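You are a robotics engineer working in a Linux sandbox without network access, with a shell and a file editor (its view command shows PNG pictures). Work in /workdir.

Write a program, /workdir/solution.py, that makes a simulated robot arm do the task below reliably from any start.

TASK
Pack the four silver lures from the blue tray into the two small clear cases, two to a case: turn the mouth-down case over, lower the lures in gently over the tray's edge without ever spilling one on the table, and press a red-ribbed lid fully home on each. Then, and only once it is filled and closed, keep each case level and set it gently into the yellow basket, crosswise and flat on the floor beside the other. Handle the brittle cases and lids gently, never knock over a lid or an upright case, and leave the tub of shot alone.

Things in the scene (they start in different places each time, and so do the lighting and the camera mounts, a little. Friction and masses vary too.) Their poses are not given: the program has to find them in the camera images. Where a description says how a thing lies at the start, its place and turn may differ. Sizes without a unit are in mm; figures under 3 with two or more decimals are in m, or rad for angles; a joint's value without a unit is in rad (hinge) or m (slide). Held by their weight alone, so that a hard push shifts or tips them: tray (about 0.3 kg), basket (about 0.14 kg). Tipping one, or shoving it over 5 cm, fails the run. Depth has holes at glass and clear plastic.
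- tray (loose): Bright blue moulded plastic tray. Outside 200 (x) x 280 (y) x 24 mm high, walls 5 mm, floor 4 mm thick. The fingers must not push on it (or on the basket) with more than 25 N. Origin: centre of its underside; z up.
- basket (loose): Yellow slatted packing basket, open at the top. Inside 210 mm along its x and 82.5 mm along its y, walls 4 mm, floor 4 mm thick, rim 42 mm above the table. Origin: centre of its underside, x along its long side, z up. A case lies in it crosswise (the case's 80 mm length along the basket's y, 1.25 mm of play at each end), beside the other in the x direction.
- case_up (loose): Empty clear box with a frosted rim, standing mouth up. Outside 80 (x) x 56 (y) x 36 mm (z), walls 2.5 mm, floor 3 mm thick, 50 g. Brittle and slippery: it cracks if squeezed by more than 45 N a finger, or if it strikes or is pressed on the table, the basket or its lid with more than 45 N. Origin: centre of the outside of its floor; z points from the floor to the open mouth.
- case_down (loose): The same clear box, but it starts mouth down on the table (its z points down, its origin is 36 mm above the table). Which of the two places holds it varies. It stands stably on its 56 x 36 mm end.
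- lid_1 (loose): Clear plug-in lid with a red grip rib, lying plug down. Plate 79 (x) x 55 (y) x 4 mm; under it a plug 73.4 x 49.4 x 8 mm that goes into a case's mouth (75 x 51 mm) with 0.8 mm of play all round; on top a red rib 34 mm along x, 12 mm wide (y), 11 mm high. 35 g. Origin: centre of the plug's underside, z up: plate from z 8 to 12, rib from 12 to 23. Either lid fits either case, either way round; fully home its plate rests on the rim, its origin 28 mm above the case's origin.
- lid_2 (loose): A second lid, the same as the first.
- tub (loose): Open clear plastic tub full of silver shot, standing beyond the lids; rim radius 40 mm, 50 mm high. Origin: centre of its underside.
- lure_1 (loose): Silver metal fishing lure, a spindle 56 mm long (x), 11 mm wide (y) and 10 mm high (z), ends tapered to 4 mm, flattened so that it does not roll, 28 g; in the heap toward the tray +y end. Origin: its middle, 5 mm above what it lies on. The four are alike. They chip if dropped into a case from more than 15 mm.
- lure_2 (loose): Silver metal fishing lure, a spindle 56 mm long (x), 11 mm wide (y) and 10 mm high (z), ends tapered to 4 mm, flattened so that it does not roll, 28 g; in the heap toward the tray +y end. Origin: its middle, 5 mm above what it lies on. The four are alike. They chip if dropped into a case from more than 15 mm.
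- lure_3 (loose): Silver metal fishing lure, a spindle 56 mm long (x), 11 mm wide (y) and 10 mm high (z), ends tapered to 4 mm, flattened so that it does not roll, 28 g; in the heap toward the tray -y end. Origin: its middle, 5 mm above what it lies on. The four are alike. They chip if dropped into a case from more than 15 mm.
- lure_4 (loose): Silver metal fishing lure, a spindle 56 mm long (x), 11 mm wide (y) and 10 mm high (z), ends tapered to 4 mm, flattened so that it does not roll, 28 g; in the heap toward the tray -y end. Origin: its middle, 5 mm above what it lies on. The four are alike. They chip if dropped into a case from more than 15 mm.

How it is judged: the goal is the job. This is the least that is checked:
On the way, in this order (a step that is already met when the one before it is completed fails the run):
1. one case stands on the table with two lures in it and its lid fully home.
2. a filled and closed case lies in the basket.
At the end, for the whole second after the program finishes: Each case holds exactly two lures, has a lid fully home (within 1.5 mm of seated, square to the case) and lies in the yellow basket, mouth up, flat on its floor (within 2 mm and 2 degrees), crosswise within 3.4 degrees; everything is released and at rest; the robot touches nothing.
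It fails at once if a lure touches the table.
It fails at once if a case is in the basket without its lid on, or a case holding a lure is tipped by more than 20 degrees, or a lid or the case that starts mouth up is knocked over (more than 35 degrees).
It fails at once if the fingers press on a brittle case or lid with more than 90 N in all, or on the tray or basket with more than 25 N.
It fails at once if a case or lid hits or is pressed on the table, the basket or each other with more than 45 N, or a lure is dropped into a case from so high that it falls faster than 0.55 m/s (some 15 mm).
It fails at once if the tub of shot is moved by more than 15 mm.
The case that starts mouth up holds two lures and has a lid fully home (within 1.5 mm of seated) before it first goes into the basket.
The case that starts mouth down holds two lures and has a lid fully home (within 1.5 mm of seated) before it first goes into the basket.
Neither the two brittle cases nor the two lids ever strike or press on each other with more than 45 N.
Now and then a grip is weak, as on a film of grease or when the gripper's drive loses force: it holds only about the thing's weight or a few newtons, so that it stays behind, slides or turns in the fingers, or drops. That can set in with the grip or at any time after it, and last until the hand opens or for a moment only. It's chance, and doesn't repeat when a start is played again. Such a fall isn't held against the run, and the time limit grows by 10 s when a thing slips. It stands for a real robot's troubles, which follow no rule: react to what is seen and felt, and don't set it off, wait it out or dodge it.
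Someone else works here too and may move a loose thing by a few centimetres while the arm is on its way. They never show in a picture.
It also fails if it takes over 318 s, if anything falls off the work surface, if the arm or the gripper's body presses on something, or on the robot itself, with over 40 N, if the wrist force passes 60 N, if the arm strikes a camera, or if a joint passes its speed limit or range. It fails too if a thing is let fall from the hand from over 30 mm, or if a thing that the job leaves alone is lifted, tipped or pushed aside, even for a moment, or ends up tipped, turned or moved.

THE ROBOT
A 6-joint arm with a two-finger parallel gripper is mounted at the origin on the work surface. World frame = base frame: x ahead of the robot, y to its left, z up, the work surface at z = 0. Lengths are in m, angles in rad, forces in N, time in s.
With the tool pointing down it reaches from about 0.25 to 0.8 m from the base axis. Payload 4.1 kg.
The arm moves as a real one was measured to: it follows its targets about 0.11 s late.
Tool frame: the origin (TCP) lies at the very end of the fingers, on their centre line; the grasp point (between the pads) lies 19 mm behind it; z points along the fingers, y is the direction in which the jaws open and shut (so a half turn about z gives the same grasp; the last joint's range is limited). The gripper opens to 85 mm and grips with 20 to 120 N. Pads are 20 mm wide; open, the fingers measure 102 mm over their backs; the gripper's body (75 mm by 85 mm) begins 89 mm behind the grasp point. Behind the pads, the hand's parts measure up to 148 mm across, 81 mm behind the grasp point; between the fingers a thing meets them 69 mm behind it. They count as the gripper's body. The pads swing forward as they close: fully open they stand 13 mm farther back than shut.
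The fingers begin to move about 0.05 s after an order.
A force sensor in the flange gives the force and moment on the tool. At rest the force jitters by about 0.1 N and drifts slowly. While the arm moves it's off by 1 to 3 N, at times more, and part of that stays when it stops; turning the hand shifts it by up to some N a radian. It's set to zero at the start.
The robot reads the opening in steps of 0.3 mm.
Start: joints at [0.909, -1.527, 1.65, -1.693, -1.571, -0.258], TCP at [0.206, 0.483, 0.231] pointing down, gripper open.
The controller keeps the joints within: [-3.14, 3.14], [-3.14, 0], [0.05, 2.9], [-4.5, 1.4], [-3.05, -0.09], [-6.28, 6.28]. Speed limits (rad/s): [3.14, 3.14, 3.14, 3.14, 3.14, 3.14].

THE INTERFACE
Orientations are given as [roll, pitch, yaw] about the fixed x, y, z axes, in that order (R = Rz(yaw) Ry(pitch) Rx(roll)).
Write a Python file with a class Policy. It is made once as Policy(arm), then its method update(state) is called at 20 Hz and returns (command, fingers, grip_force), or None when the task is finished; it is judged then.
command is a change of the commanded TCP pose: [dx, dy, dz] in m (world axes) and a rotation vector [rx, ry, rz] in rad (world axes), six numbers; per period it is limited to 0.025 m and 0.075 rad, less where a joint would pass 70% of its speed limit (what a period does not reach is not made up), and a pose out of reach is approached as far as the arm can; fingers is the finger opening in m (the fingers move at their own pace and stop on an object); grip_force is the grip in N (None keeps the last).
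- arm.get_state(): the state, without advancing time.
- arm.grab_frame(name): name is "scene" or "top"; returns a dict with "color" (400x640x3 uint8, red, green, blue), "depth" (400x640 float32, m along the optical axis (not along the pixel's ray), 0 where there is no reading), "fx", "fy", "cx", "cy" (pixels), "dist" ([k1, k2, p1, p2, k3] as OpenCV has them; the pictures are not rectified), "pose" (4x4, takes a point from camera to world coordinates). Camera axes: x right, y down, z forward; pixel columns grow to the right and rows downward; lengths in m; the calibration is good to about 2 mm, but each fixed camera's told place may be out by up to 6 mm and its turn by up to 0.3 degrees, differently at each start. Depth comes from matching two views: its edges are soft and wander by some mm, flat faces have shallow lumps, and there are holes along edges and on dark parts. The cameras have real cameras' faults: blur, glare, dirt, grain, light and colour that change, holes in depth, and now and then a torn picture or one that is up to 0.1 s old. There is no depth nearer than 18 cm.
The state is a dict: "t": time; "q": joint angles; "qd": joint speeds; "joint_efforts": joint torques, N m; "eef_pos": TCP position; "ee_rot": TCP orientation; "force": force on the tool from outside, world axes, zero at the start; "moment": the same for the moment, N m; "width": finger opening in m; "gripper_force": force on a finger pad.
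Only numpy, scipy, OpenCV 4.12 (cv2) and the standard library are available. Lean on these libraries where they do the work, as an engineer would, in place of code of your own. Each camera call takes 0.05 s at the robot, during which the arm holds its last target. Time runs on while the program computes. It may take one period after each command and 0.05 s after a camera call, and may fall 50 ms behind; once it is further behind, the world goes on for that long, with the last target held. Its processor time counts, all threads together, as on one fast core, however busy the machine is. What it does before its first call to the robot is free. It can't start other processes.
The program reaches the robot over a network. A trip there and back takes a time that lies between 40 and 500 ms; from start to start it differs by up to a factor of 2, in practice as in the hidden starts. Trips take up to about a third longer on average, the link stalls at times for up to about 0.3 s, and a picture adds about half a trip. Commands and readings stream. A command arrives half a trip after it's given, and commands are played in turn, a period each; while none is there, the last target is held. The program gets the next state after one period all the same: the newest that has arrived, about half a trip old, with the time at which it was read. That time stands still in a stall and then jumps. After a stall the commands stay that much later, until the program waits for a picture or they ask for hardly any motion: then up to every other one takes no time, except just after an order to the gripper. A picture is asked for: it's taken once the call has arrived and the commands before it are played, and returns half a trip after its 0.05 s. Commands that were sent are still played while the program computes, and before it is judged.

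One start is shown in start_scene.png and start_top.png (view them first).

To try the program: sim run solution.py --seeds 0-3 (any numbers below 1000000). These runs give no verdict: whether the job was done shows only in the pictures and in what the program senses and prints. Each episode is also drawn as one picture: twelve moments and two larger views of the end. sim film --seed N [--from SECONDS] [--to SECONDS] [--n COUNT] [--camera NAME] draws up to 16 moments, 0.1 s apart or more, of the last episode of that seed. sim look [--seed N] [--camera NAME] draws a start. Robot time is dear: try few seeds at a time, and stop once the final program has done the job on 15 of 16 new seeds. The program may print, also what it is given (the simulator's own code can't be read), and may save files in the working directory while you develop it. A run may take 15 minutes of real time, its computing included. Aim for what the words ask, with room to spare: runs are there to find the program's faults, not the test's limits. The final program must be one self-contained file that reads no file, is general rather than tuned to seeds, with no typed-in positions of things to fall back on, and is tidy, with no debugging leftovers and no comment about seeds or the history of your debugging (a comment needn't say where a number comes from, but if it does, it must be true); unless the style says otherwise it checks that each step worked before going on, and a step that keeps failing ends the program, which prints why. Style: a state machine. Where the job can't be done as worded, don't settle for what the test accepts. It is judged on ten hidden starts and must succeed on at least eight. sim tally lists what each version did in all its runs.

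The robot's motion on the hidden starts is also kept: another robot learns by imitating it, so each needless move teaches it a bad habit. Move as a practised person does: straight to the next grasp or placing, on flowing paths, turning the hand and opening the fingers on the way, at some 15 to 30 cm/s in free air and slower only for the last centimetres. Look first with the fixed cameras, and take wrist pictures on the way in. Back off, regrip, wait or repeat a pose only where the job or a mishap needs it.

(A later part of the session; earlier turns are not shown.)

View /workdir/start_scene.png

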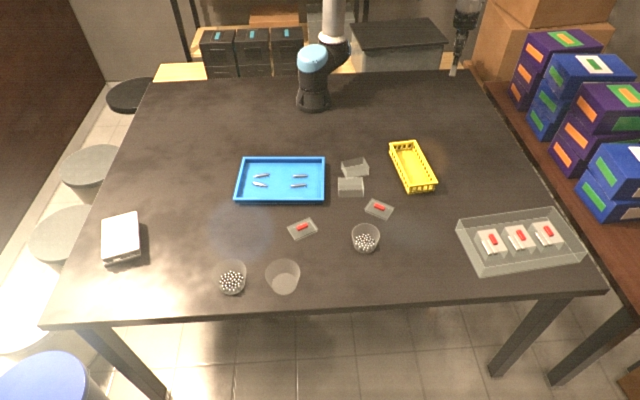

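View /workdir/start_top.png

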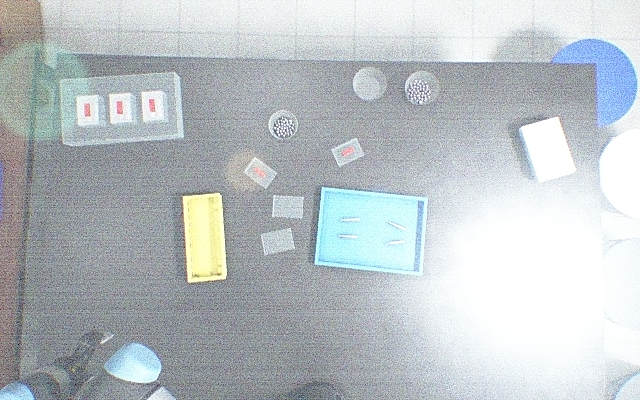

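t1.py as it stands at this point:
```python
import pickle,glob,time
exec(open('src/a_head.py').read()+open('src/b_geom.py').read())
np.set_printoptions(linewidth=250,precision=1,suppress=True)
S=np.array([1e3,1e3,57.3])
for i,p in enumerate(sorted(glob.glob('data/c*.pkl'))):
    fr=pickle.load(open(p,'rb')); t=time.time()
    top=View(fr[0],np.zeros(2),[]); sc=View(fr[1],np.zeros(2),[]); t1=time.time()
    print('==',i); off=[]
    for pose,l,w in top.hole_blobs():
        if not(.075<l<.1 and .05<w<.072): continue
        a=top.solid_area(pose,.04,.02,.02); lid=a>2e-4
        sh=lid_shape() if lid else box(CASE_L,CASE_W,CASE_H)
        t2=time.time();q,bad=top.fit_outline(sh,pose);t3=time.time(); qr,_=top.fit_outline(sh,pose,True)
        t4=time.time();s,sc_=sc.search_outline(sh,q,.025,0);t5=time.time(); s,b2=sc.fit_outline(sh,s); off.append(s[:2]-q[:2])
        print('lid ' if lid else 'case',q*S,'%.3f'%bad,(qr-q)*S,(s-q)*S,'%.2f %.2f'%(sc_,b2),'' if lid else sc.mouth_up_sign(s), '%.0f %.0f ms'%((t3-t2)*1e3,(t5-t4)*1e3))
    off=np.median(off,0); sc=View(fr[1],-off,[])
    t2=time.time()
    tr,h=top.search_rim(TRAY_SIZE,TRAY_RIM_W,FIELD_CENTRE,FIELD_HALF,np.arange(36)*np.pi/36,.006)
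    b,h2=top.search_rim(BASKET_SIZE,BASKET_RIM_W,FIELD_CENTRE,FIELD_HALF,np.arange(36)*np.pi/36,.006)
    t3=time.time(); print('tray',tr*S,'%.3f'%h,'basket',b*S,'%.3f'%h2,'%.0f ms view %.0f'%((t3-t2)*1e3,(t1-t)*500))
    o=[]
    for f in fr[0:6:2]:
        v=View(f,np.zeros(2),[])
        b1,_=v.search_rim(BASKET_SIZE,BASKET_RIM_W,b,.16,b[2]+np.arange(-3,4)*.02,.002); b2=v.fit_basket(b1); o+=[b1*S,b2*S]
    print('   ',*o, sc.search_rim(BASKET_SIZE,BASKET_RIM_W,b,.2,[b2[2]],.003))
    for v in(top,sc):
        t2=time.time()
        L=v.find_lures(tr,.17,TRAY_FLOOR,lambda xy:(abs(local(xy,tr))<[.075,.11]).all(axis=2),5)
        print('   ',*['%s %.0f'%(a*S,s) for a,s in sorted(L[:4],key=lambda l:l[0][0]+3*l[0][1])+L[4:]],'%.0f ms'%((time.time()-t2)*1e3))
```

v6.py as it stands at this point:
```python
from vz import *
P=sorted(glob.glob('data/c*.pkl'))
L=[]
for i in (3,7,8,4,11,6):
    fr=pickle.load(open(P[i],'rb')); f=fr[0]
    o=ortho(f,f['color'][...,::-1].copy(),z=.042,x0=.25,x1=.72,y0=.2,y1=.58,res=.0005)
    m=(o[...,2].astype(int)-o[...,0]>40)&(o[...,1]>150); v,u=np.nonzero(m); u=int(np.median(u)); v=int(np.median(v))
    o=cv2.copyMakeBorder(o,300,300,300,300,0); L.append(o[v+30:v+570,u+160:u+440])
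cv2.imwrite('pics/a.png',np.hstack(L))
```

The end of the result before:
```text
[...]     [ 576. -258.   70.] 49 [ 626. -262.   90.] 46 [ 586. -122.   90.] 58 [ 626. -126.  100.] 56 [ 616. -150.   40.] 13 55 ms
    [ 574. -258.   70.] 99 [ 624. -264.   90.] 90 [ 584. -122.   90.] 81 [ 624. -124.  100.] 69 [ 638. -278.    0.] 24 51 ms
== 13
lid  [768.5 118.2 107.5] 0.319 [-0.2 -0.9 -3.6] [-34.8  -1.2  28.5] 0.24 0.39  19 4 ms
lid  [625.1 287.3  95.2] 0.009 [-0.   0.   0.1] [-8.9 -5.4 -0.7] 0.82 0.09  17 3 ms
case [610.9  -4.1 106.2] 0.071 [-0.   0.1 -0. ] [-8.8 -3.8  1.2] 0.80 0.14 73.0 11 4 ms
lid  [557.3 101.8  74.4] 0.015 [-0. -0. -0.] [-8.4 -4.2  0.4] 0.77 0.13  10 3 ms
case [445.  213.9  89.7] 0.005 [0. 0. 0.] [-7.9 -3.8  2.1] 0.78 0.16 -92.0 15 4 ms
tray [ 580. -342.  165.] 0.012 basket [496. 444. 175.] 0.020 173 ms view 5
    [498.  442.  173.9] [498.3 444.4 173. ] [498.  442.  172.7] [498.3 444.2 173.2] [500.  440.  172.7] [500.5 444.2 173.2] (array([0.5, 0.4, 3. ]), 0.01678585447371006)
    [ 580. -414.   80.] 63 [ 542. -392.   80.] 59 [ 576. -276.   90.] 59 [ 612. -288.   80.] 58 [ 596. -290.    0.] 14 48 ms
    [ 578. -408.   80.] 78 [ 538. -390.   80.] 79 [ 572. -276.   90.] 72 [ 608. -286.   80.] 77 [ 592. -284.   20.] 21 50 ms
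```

```bash
cd /workdir; cat > t2.py <<'E'
import pickle,glob,time
exec(open('src/a_head.py').read()+open('src/b_geom.py').read())
np.set_printoptions(linewidth=250,precision=1,suppress=True)
S=np.array([1e3,1e3,57.3]); L=[]
for i,p in enumerate(sorted(glob.glob('data/c*.pkl'))):
    fr=pickle.load(open(p,'rb'))
    top=View(fr[0],np.zeros(2),[]); sc=View(fr[1],np.zeros(2),[])
    tr,h=top.search_rim(TRAY_SIZE,TRAY_RIM_W,FIELD_CENTRE,FIELD_HALF,np.arange(36)*np.pi/36,.006)
    b,h2=top.search_rim(BASKET_SIZE,BASKET_RIM_W,FIELD_CENTRE,FIELD_HALF,np.arange(36)*np.pi/36,.006)
    b,_=top.search_rim(BASKET_SIZE,BASKET_RIM_W,b,.16,b[2]+np.arange(-3,4)*.02,.002); b=top.fit_basket(b); b[2]=nearest_yaw(b[2],0)
    g=top.colour[...,1].astype(np.float32)
    def prof(a,c):
        A,C=np.meshgrid(a,c,indexing='ij'); at=top.project(placed(np.c_[A.ravel(),C.ravel(),0*A.ravel()+.042],b))[:,::-1].T
        return map_coordinates(g,at,order=1).reshape(A.shape)
    a=np.arange(-.125,.125,.0002); pr=np.gradient(prof(a,np.arange(-.03,.03,.002)).mean(1)); 
    c=np.arange(-.065,.066,.001); pc=prof(np.arange(-.09,.09,.002),c).mean(0)
    def cen(x,w): w=np.maximum(w-.5*w.max(),0); return x@w/w.sum()
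    print(i,'len %.1f'%(1e3*(cen(a[-125:],-pr[-125:])-cen(a[:125],pr[:125]))), pc[6:34].astype(int), pc[100:122].astype(int))
    if i in(11,4,8):
        pa=Patch(top,tr,.16,.009,.001); pb=Patch(sc,tr,.16,.009,.001)
        hh=cv2.applyColorMap(np.clip(cv2.GaussianBlur(np.nan_to_num(pa.heights()),(0,0),3)*255/.02,0,255).astype(np.uint8),2)
        L.append(np.hstack([pa.sample(top.colour)[...,::-1],pb.sample(sc.colour)[...,::-1],hh]))
cv2.imwrite('pics/a.png',cv2.resize(np.vstack(L),None,fx=1.4,fy=1.4))
E
OMP_NUM_THREADS=1 python3 t2.py
```

View /workdir/pics/a.png

```text
0 len 228.1 [107 108 119 142 170 193 205 213 227 242 252 254 254 254 254 254 253 253 253 253 253 253 253 253 253 253 253 253] [218 215 222 233 243 249 253 254 255 255 254 254 248 233 210 186 167 156 154 156 158 160]
1 len 228.0 [141 138 136 138 146 162 184 205 221 235 246 252 254 254 254 254 254 253 252 252 252 252 253 253 253 253 253 253] [232 224 218 220 228 239 248 253 254 255 255 254 249 230 201 171 149 135 132 135 138 140]
2 len 228.0 [ 74  91 112 136 165 192 207 213 222 237 249 254 254 254 254 254 253 253 253 253 253 253 253 253 253 253 253 253] [196 192 195 203 218 236 249 254 254 254 254 254 249 236 217 198 183 174 171 171 174 177]
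3 len 226.8 [ 52  49  48  54  69  90 113 134 154 176 206 234 248 250 249 249 248 245 241 238 237 238 239 239 240 239 239 239] [188 175 162 159 167 186 213 236 249 254 254 254 245 220 181 142 112  94  85  85  88  91]
4 len 225.5 [ 85  83  80  76  69  65  71  96 137 184 222 244 253 254 254 254 250 243 234 226 224 225 227 230 232 234 234 233] [197 192 192 203 220 235 244 247 247 246 247 248 241 216 175 132 101  83  75  75  79  82]
5 len 214.0 [146 147 155 172 197 221 234 240 246 252 254 254 255 255 254 254 254 254 254 254 255 255 255 255 255 255 255 255] [244 243 245 249 252 254 254 254 255 255 254 254 253 252 249 246 243 242 242 242 243 243]
6 len 227.1 [111 135 162 186 205 218 221 217 218 227 241 251 254 254 254 253 253 252 251 250 250 250 250 251 251 251 251 251] [167 178 199 219 233 243 249 251 252 252 252 251 241 216 178 138 107  88  80  81  83  86]
7 len 226.0 [ 80  76  70  63  59  58  64  77 103 142 191 230 250 254 254 254 252 247 242 238 237 236 237 239 242 242 242 240] [142 135 135 145 164 191 221 244 253 253 253 253 248 224 181 136 105  87  79  81  84  87]
8 len 225.9 [ 70  66  59  53  59  85 126 165 190 208 225 237 241 241 241 239 229 211 191 176 170 169 170 173 176 176 174 170] [188 179 173 180 199 219 231 235 231 225 223 225 220 194 151 108  77  57  48  47  49  52]
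9 len 225.4 [118 120 132 154 181 207 227 240 249 253 254 254 254 254 254 254 253 253 253 253 254 254 254 254 253 253 253 254] [247 247 248 251 253 254 254 254 254 254 254 254 251 244 234 224 216 212 210 211 213 213]
10 len 226.4 [ 73  66  59  57  68  93 126 158 188 218 241 253 254 254 254 254 253 250 248 246 246 246 247 247 248 248 247 247] [226 223 220 222 231 241 250 254 254 255 255 254 248 228 194 159 133 118 113 116 120 124]
11 len 228.6 [146 161 188 215 234 242 243 242 244 249 253 254 254 254 254 254 252 249 246 244 243 243 243 244 244 245 245 245] [212 216 229 242 249 252 254 254 254 253 254 253 245 227 201 175 155 143 138 139 142 144]
12 len 226.0 [ 69  81 122 176 218 239 243 240 238 243 249 254 254 254 254 253 248 240 232 226 224 223 225 226 228 228 228 228] [188 178 201 232 249 252 254 252 250 248 248 249 241 213 172 130  98  77  69  69  71  74]
13 len 228.6 [182 183 187 196 212 227 233 238 245 251 253 254 254 254 254 254 254 254 254 254 254 254 254 254 254 254 254 254] [240 237 237 239 244 250 253 254 254 254 254 254 254 252 250 248 246 244 244 245 245 246]
```

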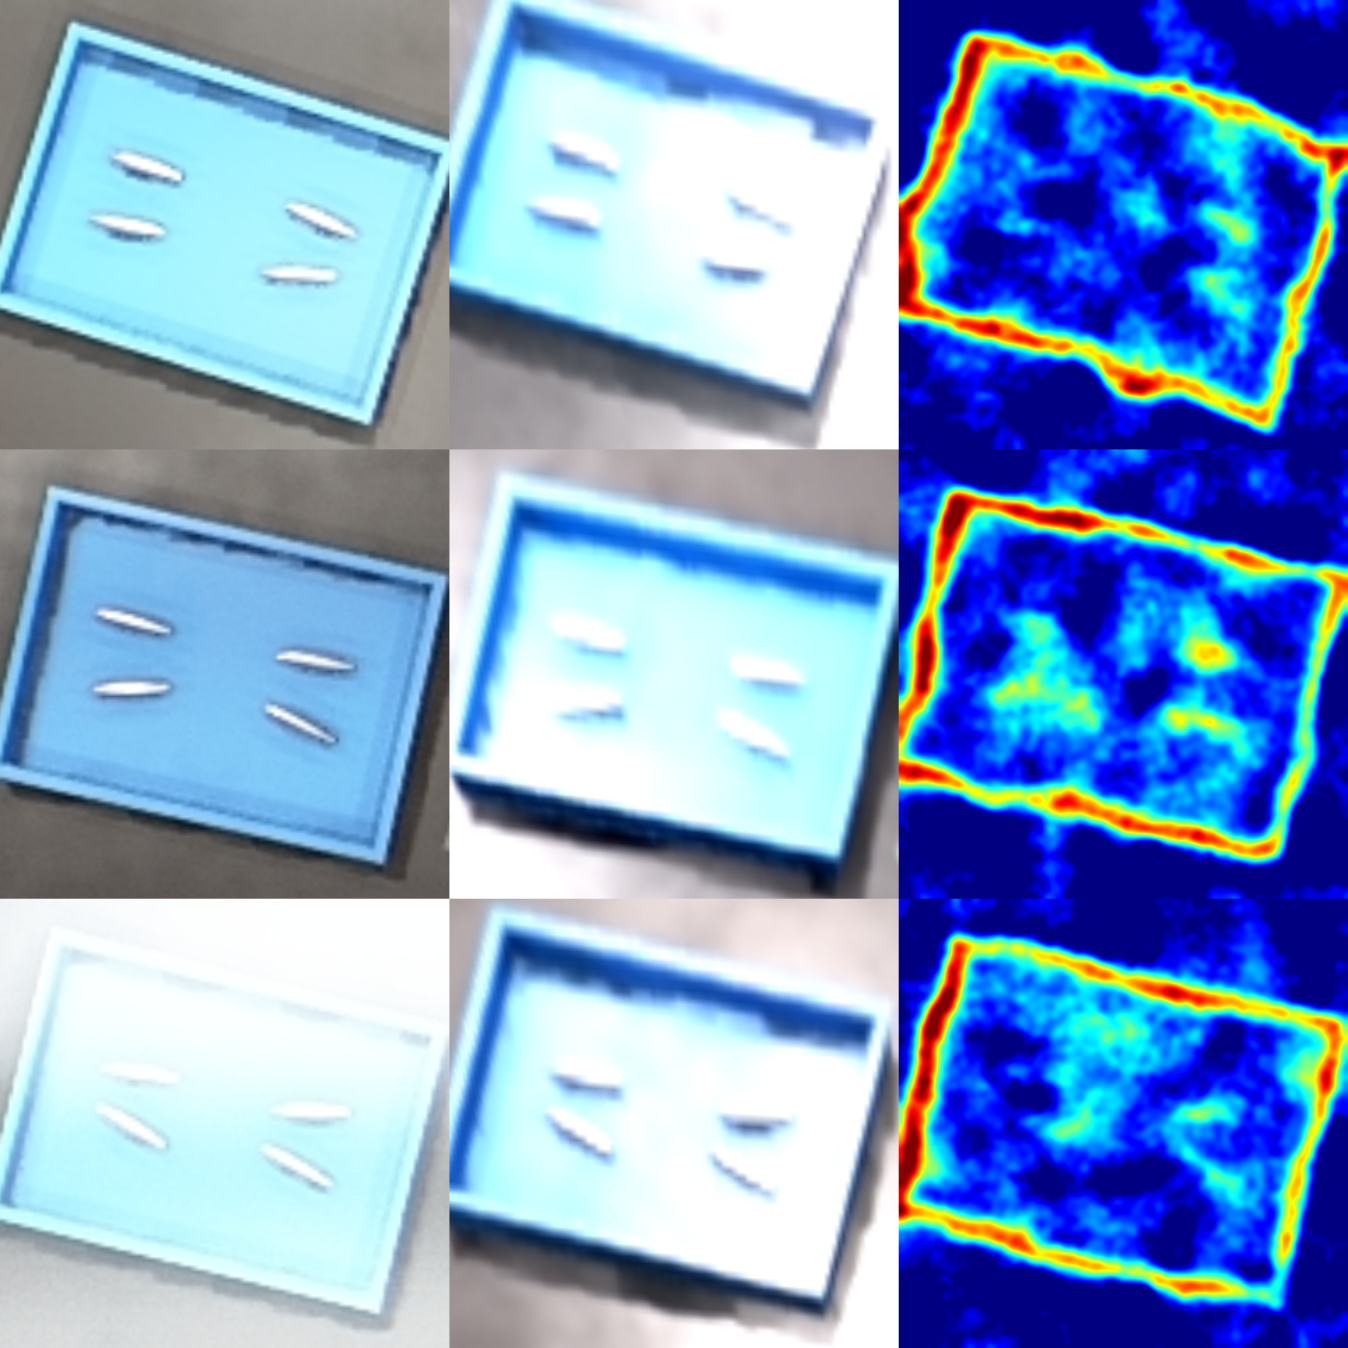

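```bash
cd /workdir; cat > src/x1.py <<'E'
import pickle,os,time
DT=.05; LEVER=.023
def rot(p): return Rotation.from_euler('xyz',[np.pi,p[4],p[3]])
def tcp(p): return p[:3]+LEVER*rot(p).as_matrix()[:,2]
class Policy:
    def __init__(s,arm): s.arm=arm; s.g=s.run(); s.log=[]; s.fr=[]; s.w=.085; s.tag=''
    def update(s,st):
        s.st=st; c=next(s.g,None); s.log.append((s.tag,st,s.p.copy(),s.w))
        if c is None: pickle.dump((s.log,s.fr),open('/workdir/data/x1_%d.pkl'%s.id,'wb'))
        return c
    def step(s,p):
        c=np.r_[tcp(p)-tcp(s.p),(rot(p)*rot(s.p).inv()).as_rotvec()]; s.p=np.array(p); return c,s.w,22.
    def move(s,*legs):
        P=[s.p];T=[0]
        for p,v in legs:
            p=np.array(p,float);T.append(T[-1]+max(np.linalg.norm((p-P[-1])[:3])/v,np.linalg.norm((p-P[-1])[3:])/1.1,1e-3));P.append(p)
        t=np.arange(-2*DT,T[-1]+4*DT,DT); Q=np.array([np.interp(t,T,c) for c in np.array(P).T]).T
        k=np.hanning(9)[1:-1]; Q=convolve1d(Q,k/k.sum(),axis=0,mode='nearest')
        for q in Q: yield s.step(q)
    def wait(s,n):
        for _ in range(n): yield s.step(s.p)
    def land(s,zmin,v):
        yield from s.wait(6); f0=s.st['force'][2]
        while s.p[2]>zmin and s.st['force'][2]-f0<3: yield s.step(s.p-[0,0,v*DT,0,0])
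        yield from s.wait(10)
        print('land',s.p[2],s.st['force'][2]-f0)
        while s.st['force'][2]-f0>2:
            yield s.step(s.p+[0,0,.0003,0,0]); yield from s.wait(4)
        print(' free',s.p[2])
    def pics(s):
        for c in('top','scene'): f=s.arm.grab_frame(c); f['st']=s.st; f['name']=c; s.fr.append(f)
    def run(s):
        s.p=np.r_[s.st['eef_pos']+[0,0,LEVER],s.st['ee_rot'][2],0]; s.pics()
        top=View(s.fr[0],np.zeros(2),[]); sc=View(s.fr[1],np.zeros(2),[]); C=[]
        sh=box(CASE_L,CASE_W,CASE_H)
        for pose,l,w in top.hole_blobs():
            if .075<l<.1 and .05<w<.072 and top.solid_area(pose,.04,.02,.02)<2e-4:
                q,bad=top.fit_outline(sh,pose)
                if bad<.2: C.append((sc.mouth_up_sign(sc.search_outline(sh,q,.025,0)[0]),q))
        x,y,a=min(C,key=lambda c:c[0])[1]; a=nearest_yaw(a,1.57); s.id=int(x*1e3); print(x,y,a)
        L=np.radians(35); u=axes(a)[0]; L2=np.pi/2-L
        s.tag='go'; yield from s.move(([x,y,.10,a,L],.28)); s.pics()
        s.tag='down'; yield from s.move(([x,y,.025,a,L],.1)); yield from s.wait(6)
        s.tag='close'; s.w=0; yield from s.wait(20); s.pics()
        s.tag='turn'; yield from s.move(([x,y,.06,a,L],.15),([x,y,.065,a,-L2],.2),([x,y,.052,a,-L2],.1)); s.pics()
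        s.tag='land'; yield from s.land(.025,.010)
        s.tag='open'; s.w=.078; yield from s.wait(10)
        x2,y2=np.r_[x,y]+.014*u
        s.tag='swing'; yield from s.move(([x,y,.06,a,0],.15)); s.pics(); yield from s.move(([x2,y2,.04,a,L2],.15)); yield from s.wait(4)
        s.tag='close'; s.w=0; yield from s.wait(14)
        s.tag='turn'; yield from s.move(([x2,y2,.06,a,L2],.15),([x2,y2,.065,a,-L],.2),([x2,y2,.032,a,-L],.1))
        s.tag='land'; yield from s.land(.02,.015)
        s.tag='open'; s.w=.078; yield from s.wait(10)
        s.tag='up'; yield from s.move(([x2,y2,.1,a,-L],.15),([.5,-.25,.1,a,0],.28)); yield from s.wait(5); s.pics()
        print(x2,y2,View(s.fr[-2],np.zeros(2),[]).fit_outline(sh,np.r_[x2,y2,a]))
E
cat src/a_head.py src/b_geom.py src/x1.py > x1.py; sim run x1.py --seeds 2; ls data pics
```

```text
seed 2: stopped at 19.75 s: the force at the wrist passed 60 N (19.75 s)
  peaks (forces smoothed over 0.04 s; joint_speed as a share of its limit): {'wrist_N': 60.5, 'joint_speed': 0.36}; upsets: ['case_up was moved 19 mm at 1.9 s']
  printed:
    0.48188264273699605 0.027298620852129828 1.732087960653966
    land 0.037499999999999985 43.245237422783944
     free 0.0399
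seed 2 drawn, picture: /workdir/pics/film_15_2.png
1 run
data:
c1799218994022_867.pkl
c1799218994287_865.pkl
c1799219157795_1878.pkl
c1799219167692_2295.pkl
c1799219179022_2712.pkl
c1799219189139_3129.pkl
c1799219199462_3546.pkl
c1799219210165_3963.pkl
c1799219220513_4380.pkl
c1799219230044_4797.pkl
c1799219239618_5214.pkl
c1799219249295_5631.pkl
c1799219258903_6048.pkl
c1799219268264_6516.pkl

pics:
a.png
b.png
film_15_2.png
look_1.png
look_2.png
o0.png
o1.png
```

View /workdir/pics/film_15_2.png

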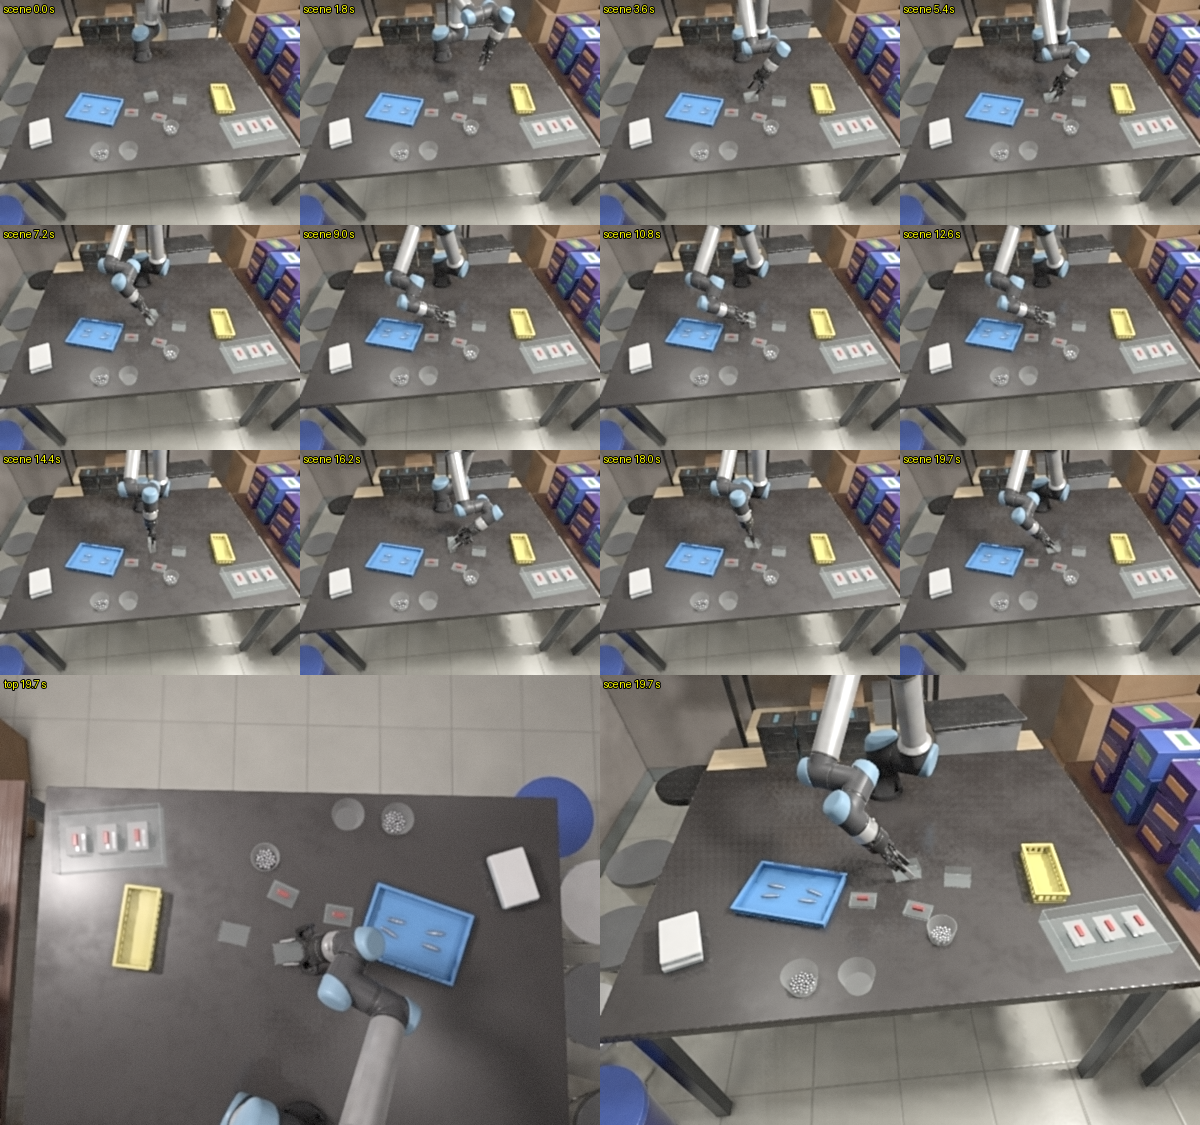

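```bash
cd /workdir; sim film --seed 2 --from 5 --to 19.7 --n 16 --camera scene; python3 - <<'E'
import cv2,glob,os
p=max(glob.glob('/workdir/pics/film*'),key=os.path.getmtime); print(p,cv2.imread(p).shape)
E
```

```text
picture: /workdir/pics/part_0_2.png
/workdir/pics/film_15_2.png (1125, 1200, 3)
```

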